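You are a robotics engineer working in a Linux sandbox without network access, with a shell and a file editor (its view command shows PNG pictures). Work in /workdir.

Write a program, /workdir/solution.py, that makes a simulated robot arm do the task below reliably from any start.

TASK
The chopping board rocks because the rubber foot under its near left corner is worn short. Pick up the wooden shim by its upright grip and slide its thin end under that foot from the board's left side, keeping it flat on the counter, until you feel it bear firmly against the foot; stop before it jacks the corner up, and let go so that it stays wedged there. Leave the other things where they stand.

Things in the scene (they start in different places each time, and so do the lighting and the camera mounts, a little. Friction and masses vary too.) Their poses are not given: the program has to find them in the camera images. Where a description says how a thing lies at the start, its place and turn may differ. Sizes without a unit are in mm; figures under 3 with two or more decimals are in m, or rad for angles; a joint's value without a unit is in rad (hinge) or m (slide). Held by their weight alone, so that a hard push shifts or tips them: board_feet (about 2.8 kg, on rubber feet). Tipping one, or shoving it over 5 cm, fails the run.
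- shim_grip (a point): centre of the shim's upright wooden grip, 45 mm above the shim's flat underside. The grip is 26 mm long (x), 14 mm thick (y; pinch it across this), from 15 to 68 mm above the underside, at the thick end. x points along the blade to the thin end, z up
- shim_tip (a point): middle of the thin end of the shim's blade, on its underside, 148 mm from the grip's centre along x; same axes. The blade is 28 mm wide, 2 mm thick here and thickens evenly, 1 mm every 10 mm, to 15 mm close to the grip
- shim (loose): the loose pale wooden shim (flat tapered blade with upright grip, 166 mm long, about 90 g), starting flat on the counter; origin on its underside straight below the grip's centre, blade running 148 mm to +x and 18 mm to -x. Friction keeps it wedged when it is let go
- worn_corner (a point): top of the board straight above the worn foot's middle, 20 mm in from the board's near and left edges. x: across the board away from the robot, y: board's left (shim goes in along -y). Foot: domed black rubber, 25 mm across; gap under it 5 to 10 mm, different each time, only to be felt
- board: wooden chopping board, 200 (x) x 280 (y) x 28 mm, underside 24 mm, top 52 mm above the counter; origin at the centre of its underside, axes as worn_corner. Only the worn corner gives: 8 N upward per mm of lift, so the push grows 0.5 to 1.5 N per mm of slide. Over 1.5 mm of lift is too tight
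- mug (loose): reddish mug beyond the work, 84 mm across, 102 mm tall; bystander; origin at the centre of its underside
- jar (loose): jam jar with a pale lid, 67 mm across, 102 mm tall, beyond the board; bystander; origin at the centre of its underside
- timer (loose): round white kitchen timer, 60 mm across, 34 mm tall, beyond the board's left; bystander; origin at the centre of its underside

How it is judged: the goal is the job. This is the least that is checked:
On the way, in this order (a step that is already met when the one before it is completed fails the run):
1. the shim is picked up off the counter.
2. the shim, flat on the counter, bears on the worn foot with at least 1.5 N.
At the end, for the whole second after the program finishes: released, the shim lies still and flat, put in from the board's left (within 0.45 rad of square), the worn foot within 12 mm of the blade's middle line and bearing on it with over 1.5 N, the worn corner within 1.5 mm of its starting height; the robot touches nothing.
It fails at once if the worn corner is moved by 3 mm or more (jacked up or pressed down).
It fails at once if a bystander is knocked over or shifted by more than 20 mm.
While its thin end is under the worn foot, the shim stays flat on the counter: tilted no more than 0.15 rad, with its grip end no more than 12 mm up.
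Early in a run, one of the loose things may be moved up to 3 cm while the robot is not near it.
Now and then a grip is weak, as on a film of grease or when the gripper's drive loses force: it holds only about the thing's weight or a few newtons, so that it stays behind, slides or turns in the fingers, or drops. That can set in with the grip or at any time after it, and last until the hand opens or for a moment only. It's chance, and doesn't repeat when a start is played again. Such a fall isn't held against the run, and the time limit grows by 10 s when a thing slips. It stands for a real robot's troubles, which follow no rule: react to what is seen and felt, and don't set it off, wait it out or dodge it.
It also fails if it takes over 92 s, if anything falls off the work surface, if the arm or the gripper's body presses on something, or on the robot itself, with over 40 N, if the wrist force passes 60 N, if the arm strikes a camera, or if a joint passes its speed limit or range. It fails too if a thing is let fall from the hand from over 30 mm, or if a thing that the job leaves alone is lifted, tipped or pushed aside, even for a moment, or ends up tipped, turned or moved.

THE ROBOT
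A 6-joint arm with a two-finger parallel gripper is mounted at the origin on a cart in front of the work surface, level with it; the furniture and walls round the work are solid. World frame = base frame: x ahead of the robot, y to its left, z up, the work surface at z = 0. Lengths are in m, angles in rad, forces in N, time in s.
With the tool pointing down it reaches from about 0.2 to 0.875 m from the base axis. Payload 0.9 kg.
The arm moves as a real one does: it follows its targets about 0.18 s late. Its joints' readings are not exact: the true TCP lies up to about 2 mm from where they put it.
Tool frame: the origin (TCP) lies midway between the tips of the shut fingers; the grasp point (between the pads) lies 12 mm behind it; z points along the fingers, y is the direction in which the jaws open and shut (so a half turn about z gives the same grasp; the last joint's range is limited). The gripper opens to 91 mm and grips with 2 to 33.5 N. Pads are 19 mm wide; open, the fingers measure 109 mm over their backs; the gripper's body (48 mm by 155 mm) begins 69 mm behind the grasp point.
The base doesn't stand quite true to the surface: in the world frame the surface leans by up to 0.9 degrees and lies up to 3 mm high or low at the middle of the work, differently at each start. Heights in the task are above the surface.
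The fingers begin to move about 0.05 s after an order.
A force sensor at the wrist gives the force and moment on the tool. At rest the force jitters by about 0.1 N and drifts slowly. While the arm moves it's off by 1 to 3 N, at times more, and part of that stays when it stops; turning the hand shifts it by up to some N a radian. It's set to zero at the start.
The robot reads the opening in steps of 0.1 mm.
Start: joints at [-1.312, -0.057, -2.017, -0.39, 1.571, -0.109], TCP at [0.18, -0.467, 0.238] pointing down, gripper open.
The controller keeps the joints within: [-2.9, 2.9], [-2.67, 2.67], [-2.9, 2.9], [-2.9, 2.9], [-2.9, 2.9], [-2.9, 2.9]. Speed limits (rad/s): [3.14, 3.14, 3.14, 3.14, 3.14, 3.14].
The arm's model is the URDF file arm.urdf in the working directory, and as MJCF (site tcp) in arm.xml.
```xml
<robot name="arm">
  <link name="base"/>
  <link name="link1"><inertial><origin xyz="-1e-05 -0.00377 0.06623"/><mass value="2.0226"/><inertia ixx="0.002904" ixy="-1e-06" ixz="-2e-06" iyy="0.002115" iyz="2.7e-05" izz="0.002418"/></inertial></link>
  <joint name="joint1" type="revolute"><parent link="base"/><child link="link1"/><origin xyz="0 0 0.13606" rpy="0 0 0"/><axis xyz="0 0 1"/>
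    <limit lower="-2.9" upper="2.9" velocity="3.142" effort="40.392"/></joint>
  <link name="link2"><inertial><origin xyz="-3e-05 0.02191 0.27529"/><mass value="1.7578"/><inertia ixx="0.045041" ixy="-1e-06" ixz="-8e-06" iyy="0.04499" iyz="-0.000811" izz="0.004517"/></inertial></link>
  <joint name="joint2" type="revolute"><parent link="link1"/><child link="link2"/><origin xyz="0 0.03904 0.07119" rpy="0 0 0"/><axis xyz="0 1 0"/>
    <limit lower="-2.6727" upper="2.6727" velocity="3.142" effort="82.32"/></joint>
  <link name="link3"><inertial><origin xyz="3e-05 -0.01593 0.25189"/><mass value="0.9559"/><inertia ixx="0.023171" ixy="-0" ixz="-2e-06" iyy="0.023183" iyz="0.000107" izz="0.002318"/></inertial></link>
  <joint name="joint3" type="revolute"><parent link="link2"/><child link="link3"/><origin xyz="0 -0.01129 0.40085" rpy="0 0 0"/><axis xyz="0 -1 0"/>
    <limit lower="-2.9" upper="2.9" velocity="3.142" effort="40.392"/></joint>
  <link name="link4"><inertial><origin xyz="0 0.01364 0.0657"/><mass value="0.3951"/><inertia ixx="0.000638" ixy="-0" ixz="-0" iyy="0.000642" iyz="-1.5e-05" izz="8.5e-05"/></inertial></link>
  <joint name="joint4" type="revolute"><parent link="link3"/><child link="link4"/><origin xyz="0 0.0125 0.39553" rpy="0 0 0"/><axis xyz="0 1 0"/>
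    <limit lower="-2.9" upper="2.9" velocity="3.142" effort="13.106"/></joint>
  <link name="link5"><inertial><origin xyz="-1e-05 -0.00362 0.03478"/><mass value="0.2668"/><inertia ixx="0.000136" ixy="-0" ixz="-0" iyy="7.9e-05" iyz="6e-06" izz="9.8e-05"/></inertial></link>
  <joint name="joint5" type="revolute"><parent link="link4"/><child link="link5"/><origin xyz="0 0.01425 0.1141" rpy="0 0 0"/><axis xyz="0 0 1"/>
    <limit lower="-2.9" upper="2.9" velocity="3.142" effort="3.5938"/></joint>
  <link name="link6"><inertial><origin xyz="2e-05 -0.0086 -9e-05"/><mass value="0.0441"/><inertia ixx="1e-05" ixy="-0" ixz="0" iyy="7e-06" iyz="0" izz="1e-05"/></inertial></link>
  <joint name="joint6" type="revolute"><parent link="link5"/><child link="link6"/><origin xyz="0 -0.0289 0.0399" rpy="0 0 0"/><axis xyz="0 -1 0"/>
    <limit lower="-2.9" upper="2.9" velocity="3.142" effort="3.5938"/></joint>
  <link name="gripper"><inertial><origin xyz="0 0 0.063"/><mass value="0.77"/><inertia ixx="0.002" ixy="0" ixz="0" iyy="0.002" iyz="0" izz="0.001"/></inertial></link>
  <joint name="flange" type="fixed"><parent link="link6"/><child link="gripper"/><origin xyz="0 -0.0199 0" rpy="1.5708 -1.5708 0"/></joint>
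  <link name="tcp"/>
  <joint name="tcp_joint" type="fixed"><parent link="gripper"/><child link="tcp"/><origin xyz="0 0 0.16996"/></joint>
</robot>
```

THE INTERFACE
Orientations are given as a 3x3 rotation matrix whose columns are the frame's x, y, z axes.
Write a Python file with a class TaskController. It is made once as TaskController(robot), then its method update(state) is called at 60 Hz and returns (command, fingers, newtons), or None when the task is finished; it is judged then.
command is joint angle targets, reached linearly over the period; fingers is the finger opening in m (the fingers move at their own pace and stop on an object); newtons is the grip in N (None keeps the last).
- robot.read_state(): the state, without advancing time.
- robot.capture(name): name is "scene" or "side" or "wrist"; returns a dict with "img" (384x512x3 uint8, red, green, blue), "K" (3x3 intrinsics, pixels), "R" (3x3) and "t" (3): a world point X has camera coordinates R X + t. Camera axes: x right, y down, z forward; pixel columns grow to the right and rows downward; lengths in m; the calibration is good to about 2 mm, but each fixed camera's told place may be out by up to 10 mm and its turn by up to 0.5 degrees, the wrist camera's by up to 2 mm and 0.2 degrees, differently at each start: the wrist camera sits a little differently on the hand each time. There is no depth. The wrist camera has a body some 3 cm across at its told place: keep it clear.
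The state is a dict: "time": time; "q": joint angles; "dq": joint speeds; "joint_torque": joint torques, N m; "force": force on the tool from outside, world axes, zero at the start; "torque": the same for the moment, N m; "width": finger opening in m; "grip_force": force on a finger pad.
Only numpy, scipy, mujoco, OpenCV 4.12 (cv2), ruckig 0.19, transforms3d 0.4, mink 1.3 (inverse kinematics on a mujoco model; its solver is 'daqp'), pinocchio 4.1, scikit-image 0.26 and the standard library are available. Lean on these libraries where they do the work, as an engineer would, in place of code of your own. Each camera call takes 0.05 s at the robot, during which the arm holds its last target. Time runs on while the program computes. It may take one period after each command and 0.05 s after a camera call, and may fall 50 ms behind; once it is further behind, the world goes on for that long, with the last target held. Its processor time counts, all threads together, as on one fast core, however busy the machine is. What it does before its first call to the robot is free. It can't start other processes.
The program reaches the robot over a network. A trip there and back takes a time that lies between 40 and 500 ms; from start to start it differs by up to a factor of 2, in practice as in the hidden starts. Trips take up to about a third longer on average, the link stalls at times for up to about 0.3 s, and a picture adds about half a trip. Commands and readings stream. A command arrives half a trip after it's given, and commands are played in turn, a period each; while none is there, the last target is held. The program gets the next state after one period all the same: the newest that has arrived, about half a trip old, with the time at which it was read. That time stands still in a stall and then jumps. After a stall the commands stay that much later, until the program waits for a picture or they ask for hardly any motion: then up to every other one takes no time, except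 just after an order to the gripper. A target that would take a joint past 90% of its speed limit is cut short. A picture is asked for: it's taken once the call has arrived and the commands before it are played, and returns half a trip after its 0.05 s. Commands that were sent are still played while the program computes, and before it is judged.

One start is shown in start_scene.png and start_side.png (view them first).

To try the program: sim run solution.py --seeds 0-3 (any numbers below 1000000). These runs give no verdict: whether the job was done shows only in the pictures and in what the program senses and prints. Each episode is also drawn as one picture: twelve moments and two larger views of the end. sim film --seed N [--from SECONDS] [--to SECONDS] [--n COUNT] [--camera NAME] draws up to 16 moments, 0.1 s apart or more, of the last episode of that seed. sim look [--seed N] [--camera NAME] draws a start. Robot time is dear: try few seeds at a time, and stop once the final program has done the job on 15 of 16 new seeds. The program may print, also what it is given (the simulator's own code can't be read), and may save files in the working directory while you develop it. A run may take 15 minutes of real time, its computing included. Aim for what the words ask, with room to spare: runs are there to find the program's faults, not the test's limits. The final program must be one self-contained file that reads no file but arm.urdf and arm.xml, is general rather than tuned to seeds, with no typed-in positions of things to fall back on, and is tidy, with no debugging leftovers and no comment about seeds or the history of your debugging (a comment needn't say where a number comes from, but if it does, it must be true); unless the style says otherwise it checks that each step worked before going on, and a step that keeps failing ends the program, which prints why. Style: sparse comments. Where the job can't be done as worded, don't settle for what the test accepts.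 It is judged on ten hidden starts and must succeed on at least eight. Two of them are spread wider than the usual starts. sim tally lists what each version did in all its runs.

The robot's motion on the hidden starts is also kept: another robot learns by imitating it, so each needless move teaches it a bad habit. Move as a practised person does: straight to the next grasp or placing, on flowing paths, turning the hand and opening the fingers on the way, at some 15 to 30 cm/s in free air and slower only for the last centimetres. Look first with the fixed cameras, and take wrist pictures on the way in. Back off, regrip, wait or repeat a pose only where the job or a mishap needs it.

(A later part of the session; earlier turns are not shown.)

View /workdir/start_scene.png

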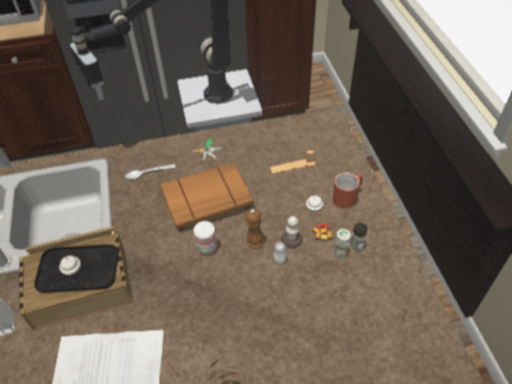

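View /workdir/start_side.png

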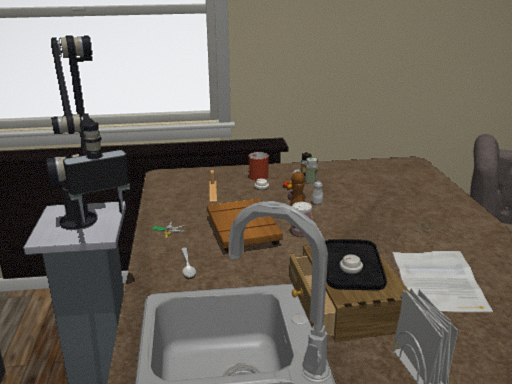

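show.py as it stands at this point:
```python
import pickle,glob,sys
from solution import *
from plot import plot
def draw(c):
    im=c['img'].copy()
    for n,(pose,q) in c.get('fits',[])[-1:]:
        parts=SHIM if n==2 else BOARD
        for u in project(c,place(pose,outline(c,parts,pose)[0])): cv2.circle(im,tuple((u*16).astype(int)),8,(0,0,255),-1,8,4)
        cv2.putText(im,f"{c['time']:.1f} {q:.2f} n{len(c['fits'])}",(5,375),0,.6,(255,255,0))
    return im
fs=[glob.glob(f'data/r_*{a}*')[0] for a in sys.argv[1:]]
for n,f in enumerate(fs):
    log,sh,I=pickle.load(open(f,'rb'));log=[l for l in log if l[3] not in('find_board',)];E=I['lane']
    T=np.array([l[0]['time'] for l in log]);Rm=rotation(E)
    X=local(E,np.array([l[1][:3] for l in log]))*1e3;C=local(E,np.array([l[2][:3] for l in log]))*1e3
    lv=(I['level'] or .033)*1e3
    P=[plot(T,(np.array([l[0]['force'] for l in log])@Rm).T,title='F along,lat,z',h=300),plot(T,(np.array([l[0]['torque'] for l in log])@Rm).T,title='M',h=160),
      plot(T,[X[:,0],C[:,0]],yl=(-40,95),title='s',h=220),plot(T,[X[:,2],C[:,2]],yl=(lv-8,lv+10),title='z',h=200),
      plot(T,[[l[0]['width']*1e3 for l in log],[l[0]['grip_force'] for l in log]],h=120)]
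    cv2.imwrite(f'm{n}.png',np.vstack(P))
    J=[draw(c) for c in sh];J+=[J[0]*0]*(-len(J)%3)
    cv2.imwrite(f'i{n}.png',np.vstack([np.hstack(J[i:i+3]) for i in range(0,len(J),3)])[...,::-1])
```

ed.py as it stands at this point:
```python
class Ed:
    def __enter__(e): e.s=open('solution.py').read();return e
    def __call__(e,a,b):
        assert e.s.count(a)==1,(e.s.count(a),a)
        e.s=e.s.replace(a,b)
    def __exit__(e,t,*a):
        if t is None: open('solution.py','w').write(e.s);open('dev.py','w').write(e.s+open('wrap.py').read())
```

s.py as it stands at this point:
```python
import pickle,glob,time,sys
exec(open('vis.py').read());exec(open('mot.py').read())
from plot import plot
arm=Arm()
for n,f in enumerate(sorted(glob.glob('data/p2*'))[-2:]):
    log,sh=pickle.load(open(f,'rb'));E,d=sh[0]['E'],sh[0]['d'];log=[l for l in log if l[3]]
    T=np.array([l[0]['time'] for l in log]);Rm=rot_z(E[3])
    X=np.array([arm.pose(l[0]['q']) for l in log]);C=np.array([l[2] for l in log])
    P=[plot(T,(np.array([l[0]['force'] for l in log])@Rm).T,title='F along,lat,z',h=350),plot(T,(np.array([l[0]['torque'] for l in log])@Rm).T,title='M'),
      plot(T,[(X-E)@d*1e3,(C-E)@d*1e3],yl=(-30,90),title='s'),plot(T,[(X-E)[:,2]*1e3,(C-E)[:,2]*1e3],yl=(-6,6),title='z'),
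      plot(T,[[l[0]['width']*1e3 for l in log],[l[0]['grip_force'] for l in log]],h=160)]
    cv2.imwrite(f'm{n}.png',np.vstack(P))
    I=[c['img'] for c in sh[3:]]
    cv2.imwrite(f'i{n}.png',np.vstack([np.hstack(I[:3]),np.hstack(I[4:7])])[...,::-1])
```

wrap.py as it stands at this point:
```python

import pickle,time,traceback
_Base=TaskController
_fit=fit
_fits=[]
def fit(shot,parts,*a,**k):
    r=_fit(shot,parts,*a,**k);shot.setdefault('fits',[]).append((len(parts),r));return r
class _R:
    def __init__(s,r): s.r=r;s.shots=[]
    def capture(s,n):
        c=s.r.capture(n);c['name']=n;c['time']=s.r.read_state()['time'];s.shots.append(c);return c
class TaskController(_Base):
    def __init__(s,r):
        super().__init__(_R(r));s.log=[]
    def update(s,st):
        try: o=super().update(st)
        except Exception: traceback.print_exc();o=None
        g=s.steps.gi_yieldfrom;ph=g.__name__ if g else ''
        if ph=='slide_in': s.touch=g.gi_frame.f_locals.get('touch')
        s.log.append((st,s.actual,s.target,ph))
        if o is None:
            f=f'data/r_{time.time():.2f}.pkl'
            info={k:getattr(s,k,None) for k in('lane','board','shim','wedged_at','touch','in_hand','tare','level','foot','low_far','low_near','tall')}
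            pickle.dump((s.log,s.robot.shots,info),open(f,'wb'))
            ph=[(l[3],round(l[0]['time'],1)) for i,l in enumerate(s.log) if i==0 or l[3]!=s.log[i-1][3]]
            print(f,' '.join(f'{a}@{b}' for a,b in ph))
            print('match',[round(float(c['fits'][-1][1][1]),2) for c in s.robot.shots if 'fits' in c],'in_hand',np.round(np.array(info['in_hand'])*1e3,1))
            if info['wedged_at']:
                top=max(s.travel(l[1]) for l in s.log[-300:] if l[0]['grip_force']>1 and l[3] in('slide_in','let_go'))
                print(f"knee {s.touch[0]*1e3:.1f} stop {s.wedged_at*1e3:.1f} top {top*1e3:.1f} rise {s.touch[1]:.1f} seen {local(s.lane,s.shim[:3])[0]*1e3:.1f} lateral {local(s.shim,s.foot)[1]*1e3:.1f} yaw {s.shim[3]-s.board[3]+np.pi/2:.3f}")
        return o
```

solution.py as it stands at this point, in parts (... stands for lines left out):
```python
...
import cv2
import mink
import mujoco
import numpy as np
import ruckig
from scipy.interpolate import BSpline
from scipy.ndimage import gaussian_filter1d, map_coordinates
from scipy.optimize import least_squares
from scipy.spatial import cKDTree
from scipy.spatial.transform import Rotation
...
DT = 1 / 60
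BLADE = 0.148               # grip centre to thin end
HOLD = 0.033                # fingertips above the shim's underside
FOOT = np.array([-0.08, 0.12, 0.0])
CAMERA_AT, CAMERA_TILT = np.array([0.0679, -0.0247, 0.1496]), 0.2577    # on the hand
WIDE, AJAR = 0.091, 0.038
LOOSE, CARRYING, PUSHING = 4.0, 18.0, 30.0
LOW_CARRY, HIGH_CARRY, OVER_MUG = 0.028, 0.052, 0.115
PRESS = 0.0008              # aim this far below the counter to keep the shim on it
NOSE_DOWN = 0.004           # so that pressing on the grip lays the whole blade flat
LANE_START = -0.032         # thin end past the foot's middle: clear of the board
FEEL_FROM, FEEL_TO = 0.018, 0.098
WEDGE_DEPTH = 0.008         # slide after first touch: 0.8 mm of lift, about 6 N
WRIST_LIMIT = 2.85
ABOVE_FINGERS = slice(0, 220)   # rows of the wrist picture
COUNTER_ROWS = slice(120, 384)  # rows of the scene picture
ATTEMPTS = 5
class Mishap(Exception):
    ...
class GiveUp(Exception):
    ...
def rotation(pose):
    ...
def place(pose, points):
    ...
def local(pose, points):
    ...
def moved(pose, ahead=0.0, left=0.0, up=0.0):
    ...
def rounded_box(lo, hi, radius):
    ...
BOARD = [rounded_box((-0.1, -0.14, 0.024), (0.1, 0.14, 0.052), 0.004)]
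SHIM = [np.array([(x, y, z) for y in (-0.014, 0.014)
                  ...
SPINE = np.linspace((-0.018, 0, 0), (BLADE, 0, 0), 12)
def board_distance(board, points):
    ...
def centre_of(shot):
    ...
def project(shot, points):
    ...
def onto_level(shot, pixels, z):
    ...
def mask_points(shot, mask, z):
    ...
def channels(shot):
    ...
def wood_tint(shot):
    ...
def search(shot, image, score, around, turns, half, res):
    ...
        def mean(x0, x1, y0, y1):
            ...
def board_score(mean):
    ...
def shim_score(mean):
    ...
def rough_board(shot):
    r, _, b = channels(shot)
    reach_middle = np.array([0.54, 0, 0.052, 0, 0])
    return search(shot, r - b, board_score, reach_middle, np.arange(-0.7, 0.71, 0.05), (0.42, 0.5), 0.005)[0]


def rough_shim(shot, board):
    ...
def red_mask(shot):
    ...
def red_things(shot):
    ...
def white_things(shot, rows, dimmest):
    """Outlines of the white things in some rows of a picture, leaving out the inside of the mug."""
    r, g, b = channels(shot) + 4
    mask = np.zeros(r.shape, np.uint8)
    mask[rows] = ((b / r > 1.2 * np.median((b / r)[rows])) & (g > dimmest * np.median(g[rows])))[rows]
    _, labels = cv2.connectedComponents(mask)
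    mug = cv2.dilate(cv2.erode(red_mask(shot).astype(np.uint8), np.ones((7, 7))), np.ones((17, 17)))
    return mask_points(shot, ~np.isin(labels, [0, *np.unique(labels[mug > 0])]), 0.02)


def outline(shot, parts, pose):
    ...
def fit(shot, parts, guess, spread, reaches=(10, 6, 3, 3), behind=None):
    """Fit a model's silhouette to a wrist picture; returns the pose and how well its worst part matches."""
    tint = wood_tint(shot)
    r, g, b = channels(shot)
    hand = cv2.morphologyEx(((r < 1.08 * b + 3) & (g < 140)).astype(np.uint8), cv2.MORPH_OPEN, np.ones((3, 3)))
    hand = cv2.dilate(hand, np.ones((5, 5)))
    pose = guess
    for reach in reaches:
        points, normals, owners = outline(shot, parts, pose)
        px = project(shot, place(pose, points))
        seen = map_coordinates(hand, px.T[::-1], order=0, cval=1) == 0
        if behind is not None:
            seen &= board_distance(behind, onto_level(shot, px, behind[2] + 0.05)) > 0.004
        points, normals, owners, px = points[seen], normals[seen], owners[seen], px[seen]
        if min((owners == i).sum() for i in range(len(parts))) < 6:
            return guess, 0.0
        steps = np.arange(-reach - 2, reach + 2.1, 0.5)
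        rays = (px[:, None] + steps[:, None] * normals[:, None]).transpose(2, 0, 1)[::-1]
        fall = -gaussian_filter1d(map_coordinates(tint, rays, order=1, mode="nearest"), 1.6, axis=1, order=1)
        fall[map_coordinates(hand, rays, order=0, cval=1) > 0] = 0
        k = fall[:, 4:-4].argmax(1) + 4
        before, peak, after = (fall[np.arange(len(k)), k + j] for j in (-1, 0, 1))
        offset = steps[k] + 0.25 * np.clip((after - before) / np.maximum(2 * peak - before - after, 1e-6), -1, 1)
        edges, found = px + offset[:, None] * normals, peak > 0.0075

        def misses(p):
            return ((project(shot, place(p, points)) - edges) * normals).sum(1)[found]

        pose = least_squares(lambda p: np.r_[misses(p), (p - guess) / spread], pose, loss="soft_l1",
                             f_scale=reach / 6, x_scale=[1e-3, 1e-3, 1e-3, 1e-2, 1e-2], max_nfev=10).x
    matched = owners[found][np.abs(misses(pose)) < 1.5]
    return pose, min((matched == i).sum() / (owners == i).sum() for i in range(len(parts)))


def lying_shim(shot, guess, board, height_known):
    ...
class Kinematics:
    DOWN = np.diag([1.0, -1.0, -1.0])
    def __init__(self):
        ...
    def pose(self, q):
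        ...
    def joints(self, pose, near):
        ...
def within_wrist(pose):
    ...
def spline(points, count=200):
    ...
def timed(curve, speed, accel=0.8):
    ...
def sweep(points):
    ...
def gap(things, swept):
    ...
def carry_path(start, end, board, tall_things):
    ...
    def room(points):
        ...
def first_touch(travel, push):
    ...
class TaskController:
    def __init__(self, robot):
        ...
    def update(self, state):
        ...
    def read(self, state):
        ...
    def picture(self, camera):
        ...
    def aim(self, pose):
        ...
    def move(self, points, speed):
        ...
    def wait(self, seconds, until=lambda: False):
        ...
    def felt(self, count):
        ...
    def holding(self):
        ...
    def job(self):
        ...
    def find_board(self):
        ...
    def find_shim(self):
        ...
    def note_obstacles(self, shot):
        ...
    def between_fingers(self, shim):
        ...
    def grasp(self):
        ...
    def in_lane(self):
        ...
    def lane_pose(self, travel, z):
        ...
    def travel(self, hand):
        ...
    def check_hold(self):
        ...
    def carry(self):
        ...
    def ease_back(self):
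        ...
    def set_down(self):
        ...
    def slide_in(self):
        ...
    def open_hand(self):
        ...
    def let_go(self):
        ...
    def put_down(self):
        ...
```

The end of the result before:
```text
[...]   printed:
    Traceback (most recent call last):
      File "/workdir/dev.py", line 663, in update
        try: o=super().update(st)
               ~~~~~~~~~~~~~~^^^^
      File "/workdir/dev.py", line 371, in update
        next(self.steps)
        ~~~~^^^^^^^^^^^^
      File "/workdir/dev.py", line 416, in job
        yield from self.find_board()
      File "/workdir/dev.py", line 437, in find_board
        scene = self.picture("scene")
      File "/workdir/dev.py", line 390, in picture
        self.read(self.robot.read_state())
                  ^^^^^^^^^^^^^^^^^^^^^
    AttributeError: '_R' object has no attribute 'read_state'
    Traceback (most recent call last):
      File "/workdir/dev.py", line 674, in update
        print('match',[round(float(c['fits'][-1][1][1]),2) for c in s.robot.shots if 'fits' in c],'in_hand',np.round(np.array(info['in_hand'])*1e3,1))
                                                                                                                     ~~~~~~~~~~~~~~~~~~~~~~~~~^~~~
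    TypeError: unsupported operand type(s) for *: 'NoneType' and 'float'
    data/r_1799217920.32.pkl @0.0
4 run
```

```bash
cd /workdir; rm data/r_1799217920*; sed -i 's/^    def capture(s,n):/    def read_state(s): return s.r.read_state()\n&/; s/np.array(info\[.in_hand.\])/np.array(info["in_hand"] or 0)/' wrap.py; cat solution.py wrap.py > dev.py; sim run dev.py --seeds 20-23
```

```text
seed 20: ran (20.52 s, 0.19 s of it while the program computed)
  peaks (forces smoothed over 0.04 s; joint_speed as a share of its limit): {'wrist_N': 7.78, 'joint_speed': 0.29}
  printed:
    data/r_1799217942.34.pkl find_board@0.0 find_shim@3.3 grasp@5.4 carry@7.4 set_down@8.7 slide_in@10.2 let_go@17.2 @18.7
    match [0.99, 0.87, 0.71, 0.88] in_hand [ 1.7 -0.7]
    knee 53.0 stop 60.3 top 61.0 rise 3.2 seen 60.5 lateral -0.7 yaw 0.009
seed 21: ran (31.61 s, 0.27 s of it while the program computed)
  peaks (forces smoothed over 0.04 s; joint_speed as a share of its limit): {'wrist_N': 8.06, 'joint_speed': 0.3}
  printed:
    At 9.4 s the shim slipped in the fingers; trying again
    data/r_1799217950.80.pkl find_board@0.0 find_shim@3.2 grasp@5.6 carry@8.1 put_down@8.8 grasp@11.0 carry@12.7 set_down@15.6 slide_in@17.9 let_go@27.8 @29.4
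    match [1.0, 1.0, 0.0, 0.98, 1.0, 0.99, 0.88] in_hand [ 0.3 -1.2]
    knee 63.8 stop 71.1 top 71.7 rise 3.4 seen 72.5 lateral 0.4 yaw 0.007
seed 22: ran (22.48 s, 0.15 s of it while the program computed)
  peaks (forces smoothed over 0.04 s; joint_speed as a share of its limit): {'wrist_N': 11.31, 'joint_speed': 0.3}
  printed:
    data/r_1799217943.74.pkl find_board@0.0 find_shim@2.9 grasp@5.1 carry@7.6 set_down@9.2 slide_in@11.2 let_go@18.9 @20.5
    match [1.0, 0.9, 1.0, 0.96] in_hand [ 0.8 -1.4]
    knee 55.9 stop 63.2 top 63.6 rise 3.1 seen 62.4 lateral -1.7 yaw 0.015
seed 23: ran (24.02 s, 0.15 s of it while the program computed)
  peaks (forces smoothed over 0.04 s; joint_speed as a share of its limit): {'wrist_N': 9.83, 'joint_speed': 0.31}
  printed:
    data/r_1799217945.58.pkl find_board@0.0 find_shim@3.0 grasp@4.9 carry@7.0 set_down@9.7 slide_in@11.9 let_go@20.6 @22.1
    match [1.0, 0.9, 1.0, 1.0, 0.94] in_hand [ 0.9 -1.1]
    knee 66.6 stop 73.8 top 74.3 rise 3.6 seen 73.7 lateral -0.6 yaw 0.008
seed 20 drawn, picture: /workdir/pics/film_16_20.png
seed 21 drawn, picture: /workdir/pics/film_16_21.png
seed 22 drawn, picture: /workdir/pics/film_16_22.png
seed 23 drawn, picture: /workdir/pics/film_16_23.png
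4 run
```

```bash
cd /workdir; python show.py 7942.34 7950.80 7945.58
```

View /workdir/i0.png

View /workdir/m0.png

View /workdir/i1.png

View /workdir/pics/film_16_23.png

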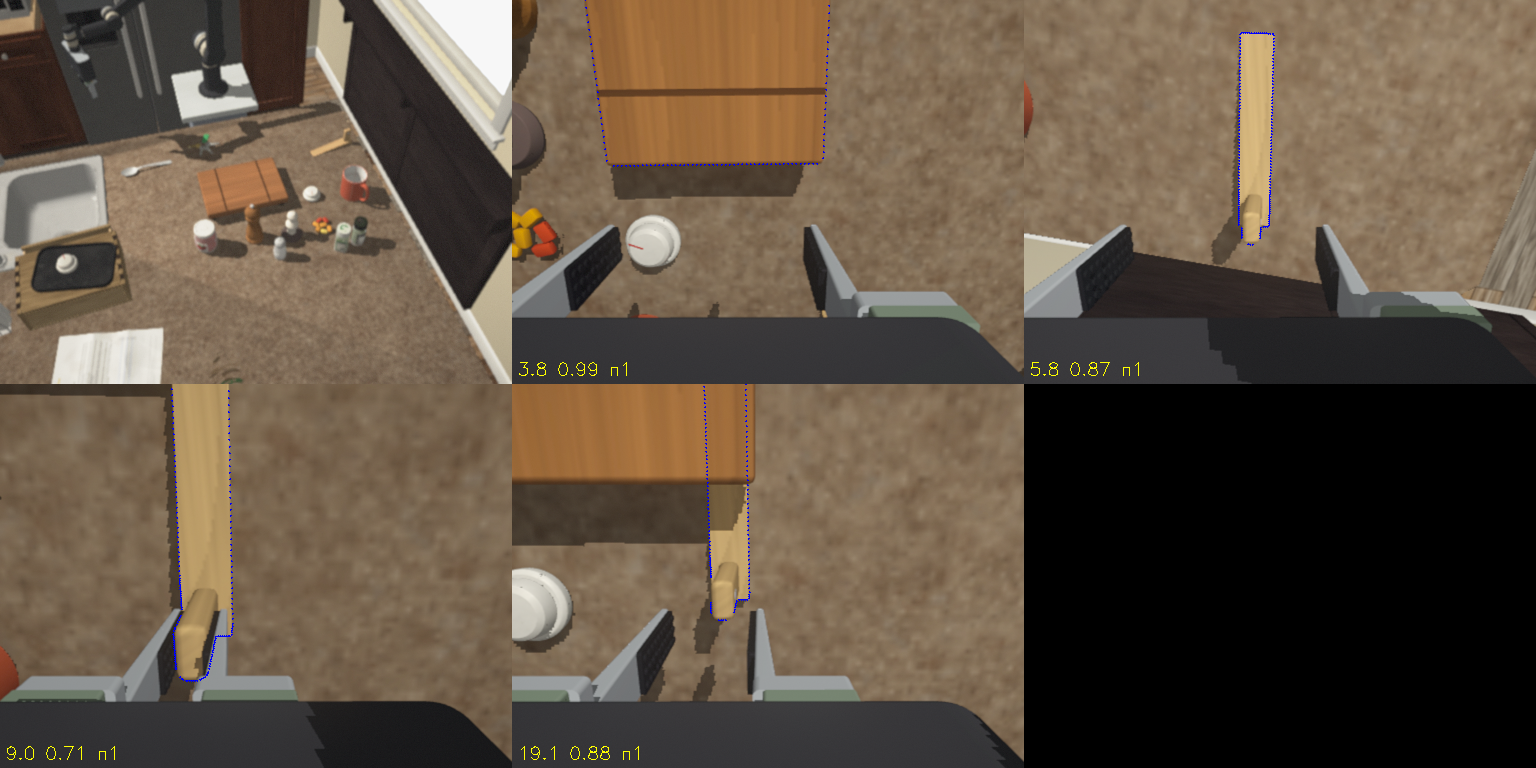

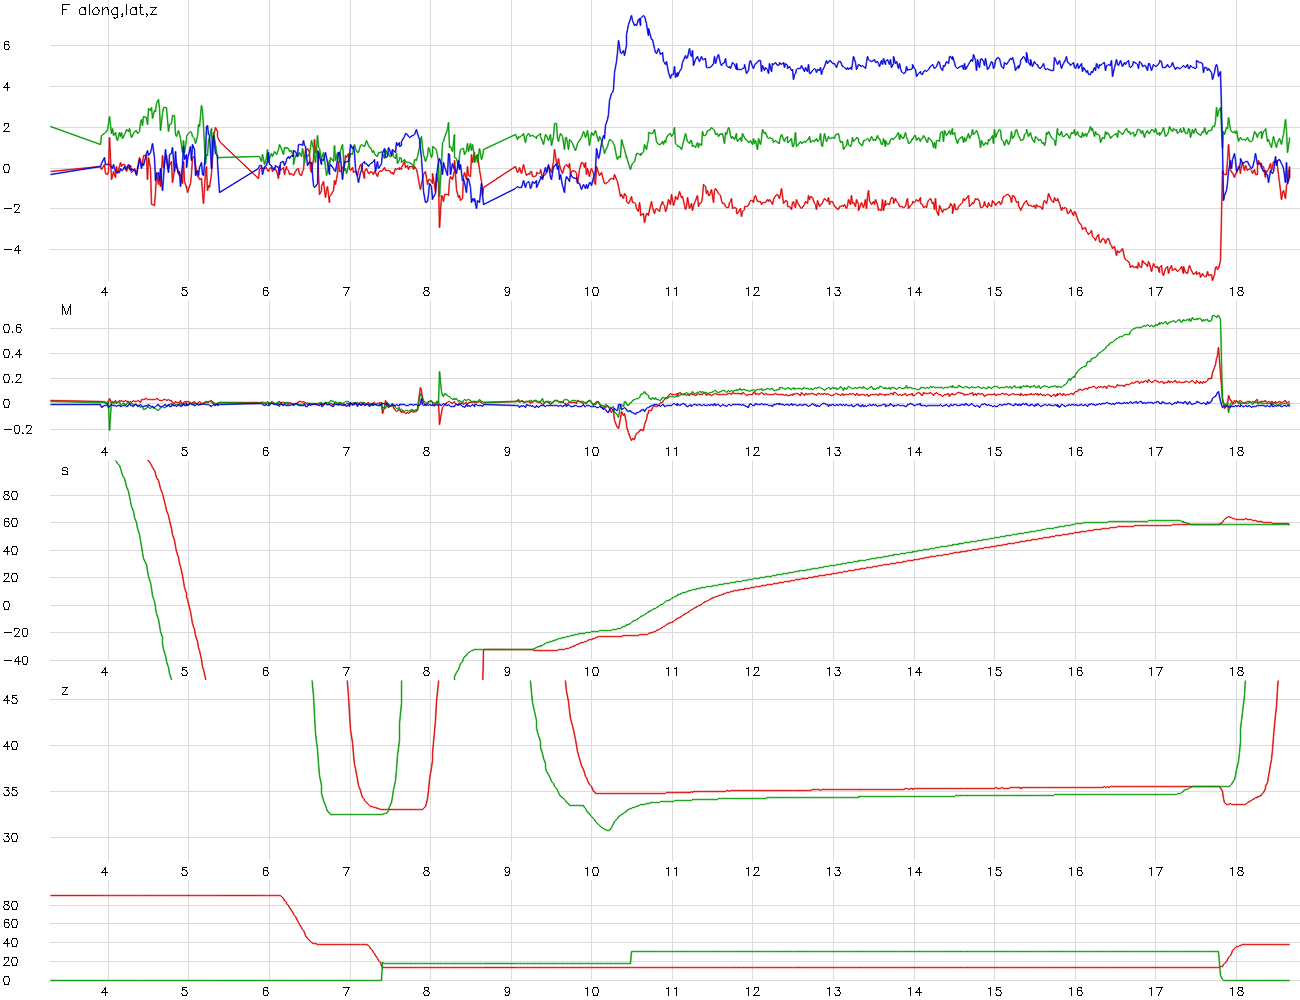

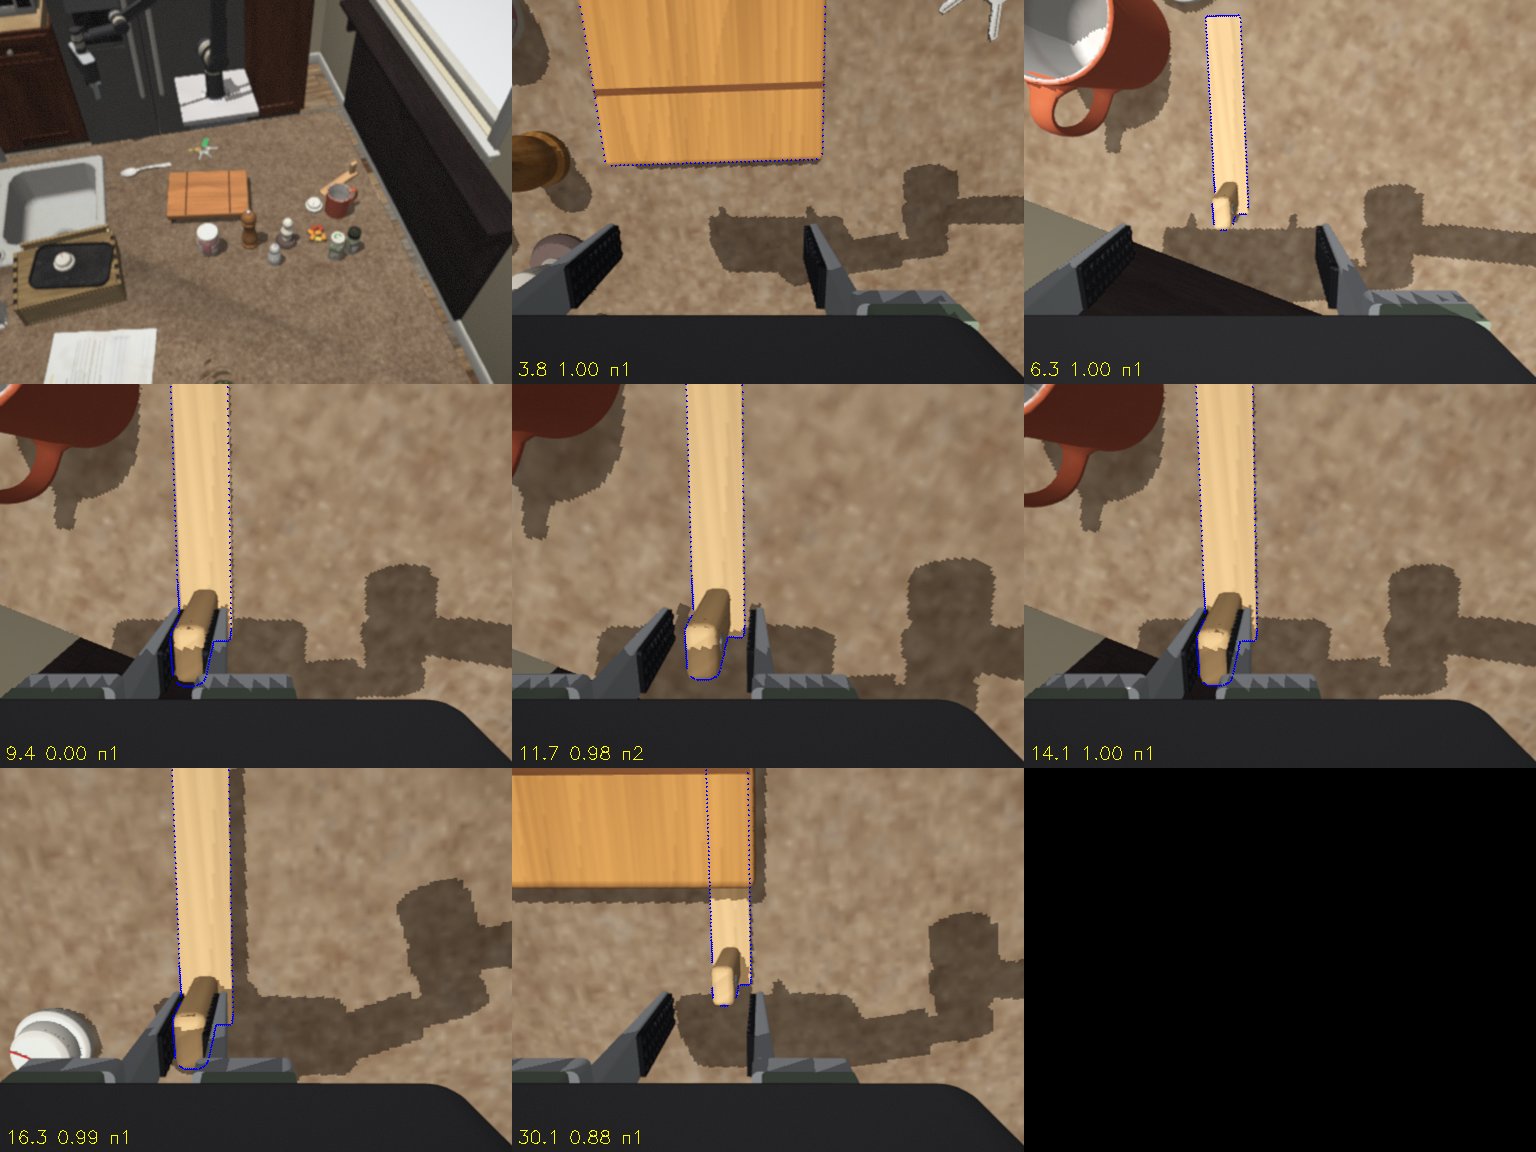

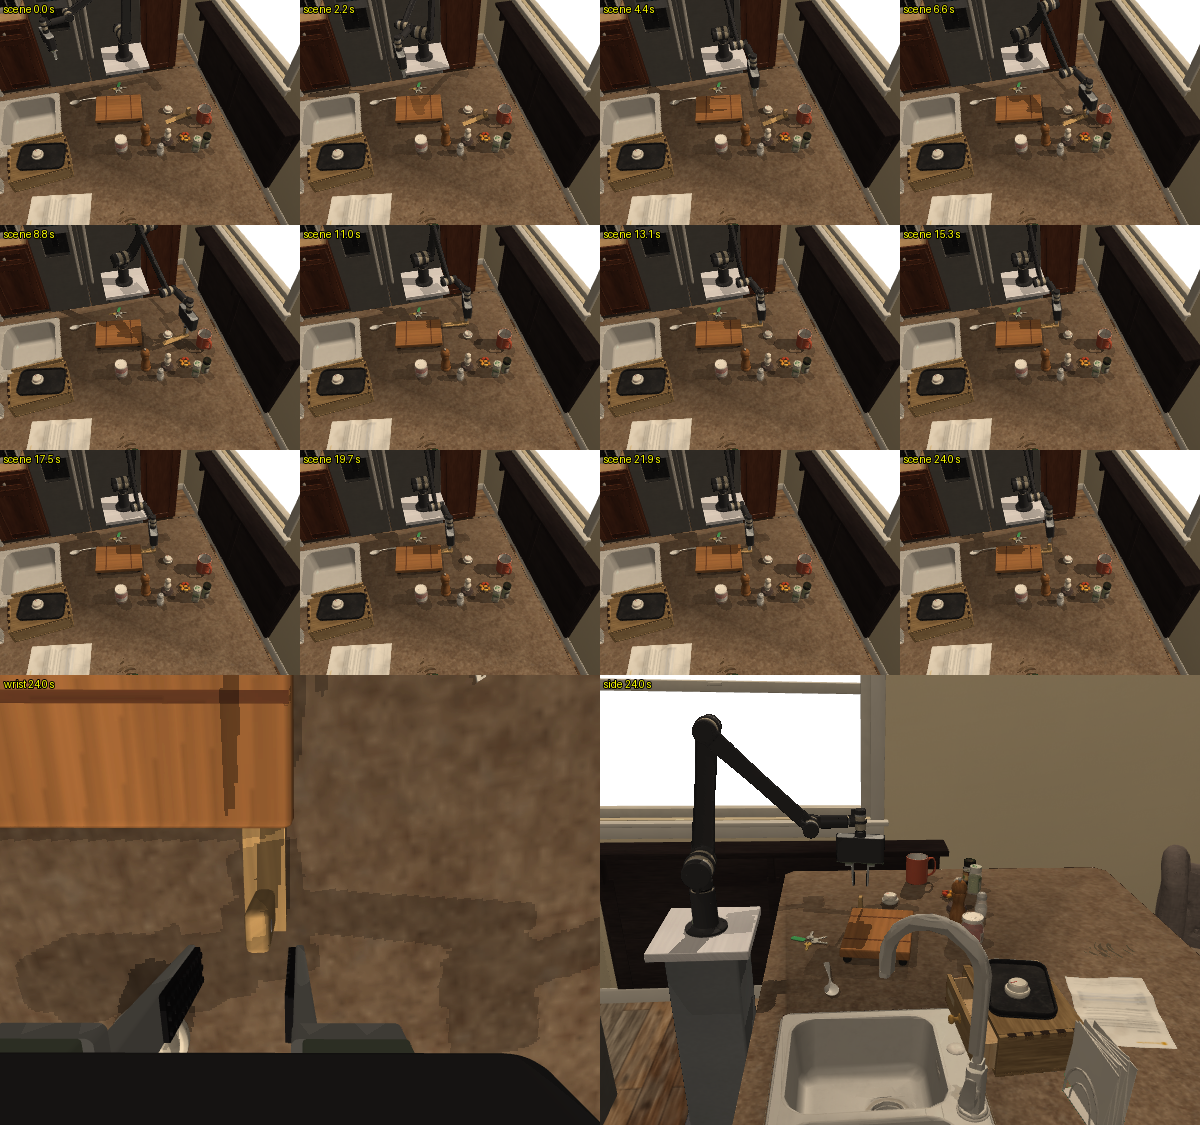

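```bash
cd /workdir; python - <<'E'
from ed import Ed
with Ed() as rep:
  rep('''    hand = cv2.morphologyEx(((r < 1.08 * b + 3) & (g < 140)).astype(np.uint8), cv2.MORPH_OPEN, np.ones((3, 3)))
    hand = cv2.dilate(hand, np.ones((5, 5)))
''','''    grey = cv2.morphologyEx((r < 1.08 * b + 3).astype(np.uint8), cv2.MORPH_CLOSE, np.ones((3, 3)))
    tint[grey > 0] = np.median(tint[grey == 0])
''')
  rep('''    r, g, b = channels(shot)
    grey =''','''    r, _, b = channels(shot)
    grey =''')
  rep('''        seen = map_coordinates(hand, px.T[::-1], order=0, cval=1) == 0
''','''        seen = map_coordinates(grey, (px - 2.5 * normals).T[::-1], order=0, cval=1) == 0    # not behind the hand
''')
  rep('''        fall[map_coordinates(hand, rays, order=0, cval=1) > 0] = 0
''','')
E
cat > off.py <<'E'
import pickle,glob,sys,time
from solution import *
np.set_printoptions(precision=1,suppress=True,linewidth=150)
rng=np.random.default_rng(0)
for f in sorted(glob.glob('data/r_*'))[int(sys.argv[1]):]:
    log,sh,I=pickle.load(open(f,'rb'));print(f)
    for c in sh[1:]:
        if 'fits' not in c: continue
        n,(pose,q)=c['fits'][-1]
        st=min(log,key=lambda l:abs(l[0]['time']-c['time']))[0]
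        if n==1: p,m=fit(c,BOARD,pose+[.015,-.02,0,.04,0],[1,1,.003,1,.005],(45,15,6,3,3));print('  board',round(q,2),round(m,2),(p-pose)*1e3);continue
        if st['width']<.02:
            class T(TaskController):
                def __init__(s): s.board=I['board']
                def picture(s,n): return c
            import solution
            def spy(*a,**k):
                r=fit(*a,**k);print('  held',round(q,2),round(r[1],2),local(a[2],r[0][:3])*1e3,(r[0]-a[2])[3:]*1e3);return r
            solution.fit=spy
            try: T().check_hold()
            except Mishap: print('   MISHAP')
            solution.fit=fit
        else:
            t=time.time();p=lying_shim(c,pose+rng.uniform(-1,1,5)*[.025,.025,0,.2,0],I['board'],False)
            print('  lying',round(q,2),p is not None and ((p-pose)*1e3,round(fit(c,SHIM,p,[.01,.01,.001,.1,.003],behind=I['board'])[1],2)),round(time.time()-t,2))
E
python off.py 0
cat dev.py - > t.py <<'E'
WEDGE_DEPTH=.011
class TaskController(TaskController):
    def let_go(s):
        x=s.travel(s.target);z=s.target[2]
        yield from s.wait(1)
        for i in range(60*8):
            x-=.004*DT;z+=(s.actual[2]-PRESS-z)*5*DT;s.aim(s.lane_pose(x,z));yield
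E
sim run t.py --seeds 3
```

```text
data/r_1799217795.26.pkl
  board 1.0 1.0 [-0.   0.  -0.   0.   0.4]
  lying 1.0 (array([ 0. ,  0. , -0.1, -0.6, -2.5]), np.float64(1.0)) 0.08
  held 1.0 0.88 [2.  0.1 0.3] [1.5 4.4]
  held 1.0 0.88 [2.  0.1 0.1] [0.8 1.8]
  lying 1.0 (array([-0. , -0.4,  0.8,  0.3,  0.4]), np.float64(1.0)) 0.2
data/r_1799217815.65.pkl
  board 1.0 1.0 [ 0.   0.  -0.  -0.  -0.3]
  lying 0.88 (array([ 0.1, -0.1, -0.1, -0.5,  0.5]), np.float64(0.83)) 0.1
  held 0.0 0.79 [  2.7  -2.5 -46.1] [-1.1 12.2]
   MISHAP
  lying 0.96 False 0.06
  held 0.13 1.0 [ 2.  -1.3 -5.1] [3.6 9.3]
  lying 0.98 False 0.07
  held 1.0 0.86 [-0.2 -1.2 -0.6] [ 3.6 11.9]
  held 1.0 0.88 [-0.3 -1.1 -1.3] [4.1 8.7]
  lying 0.94 (array([-0.2, -0.4,  1.1,  1.1,  0.4]), np.float64(0.94)) 0.15
data/r_1799217942.34.pkl
  board 0.99 0.99 [ 0.   0.  -0.  -0.  -0.3]
  lying 0.87 (array([ 0. , -0. , -0.1, -0. , -0. ]), np.float64(1.0)) 0.07
  held 0.71 0.84 [ 1.7 -0.8 -3.1] [  3.9 -20. ]
  lying 0.88 (array([ 0. ,  0.3, -0.7,  0.3,  0.4]), np.float64(0.94)) 0.08
data/r_1799217943.74.pkl
  board 1.0 1.0 [ 0.   0.  -0.   0.   0.1]
  lying 0.9 (array([ 0. , -0. , -0.1, -0. , -0.1]), np.float64(0.95)) 0.07
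  held 1.0 0.97 [ 0.3 -1.4 -1. ] [  3.6 -11.6]
  lying 0.96 (array([-0. , -0.2,  0.5,  0.3,  0.1]), np.float64(0.96)) 0.16
data/r_1799217945.58.pkl
  board 1.0 1.0 [-0. -0.  0. -0. -0.]
  lying 0.9 (array([-0. , -0. ,  0.1,  0. ,  0.2]), np.float64(0.9)) 0.07
  held 1.0 0.88 [ 0.7 -1.1 -1.5] [  2.5 -15.8]
  held 1.0 0.9 [ 0.4 -0.9 -2.2] [  2.7 -15.1]
  lying 0.94 (array([-0.1, -0.3,  0.7, -0.7,  0.1]), np.float64(0.94)) 0.19
data/r_1799217950.80.pkl
  board 1.0 1.0 [-0.  -0.   0.1  0.2  1.4]
  lying 1.0 (array([-0. , -0. ,  0.1,  0.1,  0.3]), np.float64(1.0)) 0.07
  held 0.0 0.97 [ 1.7 -1.1 -0.5] [ 4.1 -3.8]
  lying 0.98 False 0.09
  held 1.0 0.86 [-0.4 -1.1 -0.7] [ 4.6 -4.7]
  held 0.99 0.97 [-0.  -1.1 -0.8] [ 4.5 -5. ]
  lying 0.88 (array([-0.2, -0.4,  1.2,  0.4,  0.2]), np.float64(0.94)) 0.2
seed 3: ran (32.2 s, 0.13 s of it while the program computed)
  peaks (forces smoothed over 0.04 s; joint_speed as a share of its limit): {'wrist_N': 10.03, 'joint_speed': 0.27}
  printed:
    data/r_1799218053.28.pkl find_board@0.0 find_shim@3.2 grasp@5.7 carry@8.3 set_down@11.2 slide_in@14.1 let_go@21.4 @30.4
    match [1.0, 0.9, 0.94, 0.97] in_hand [ 1.2 -0.5]
    knee 38.2 stop 48.5 top 49.0 rise 4.8 seen 31.6 lateral -0.3 yaw -0.013
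seed 3 drawn, picture: /workdir/pics/film_17_3.png
1 run
```

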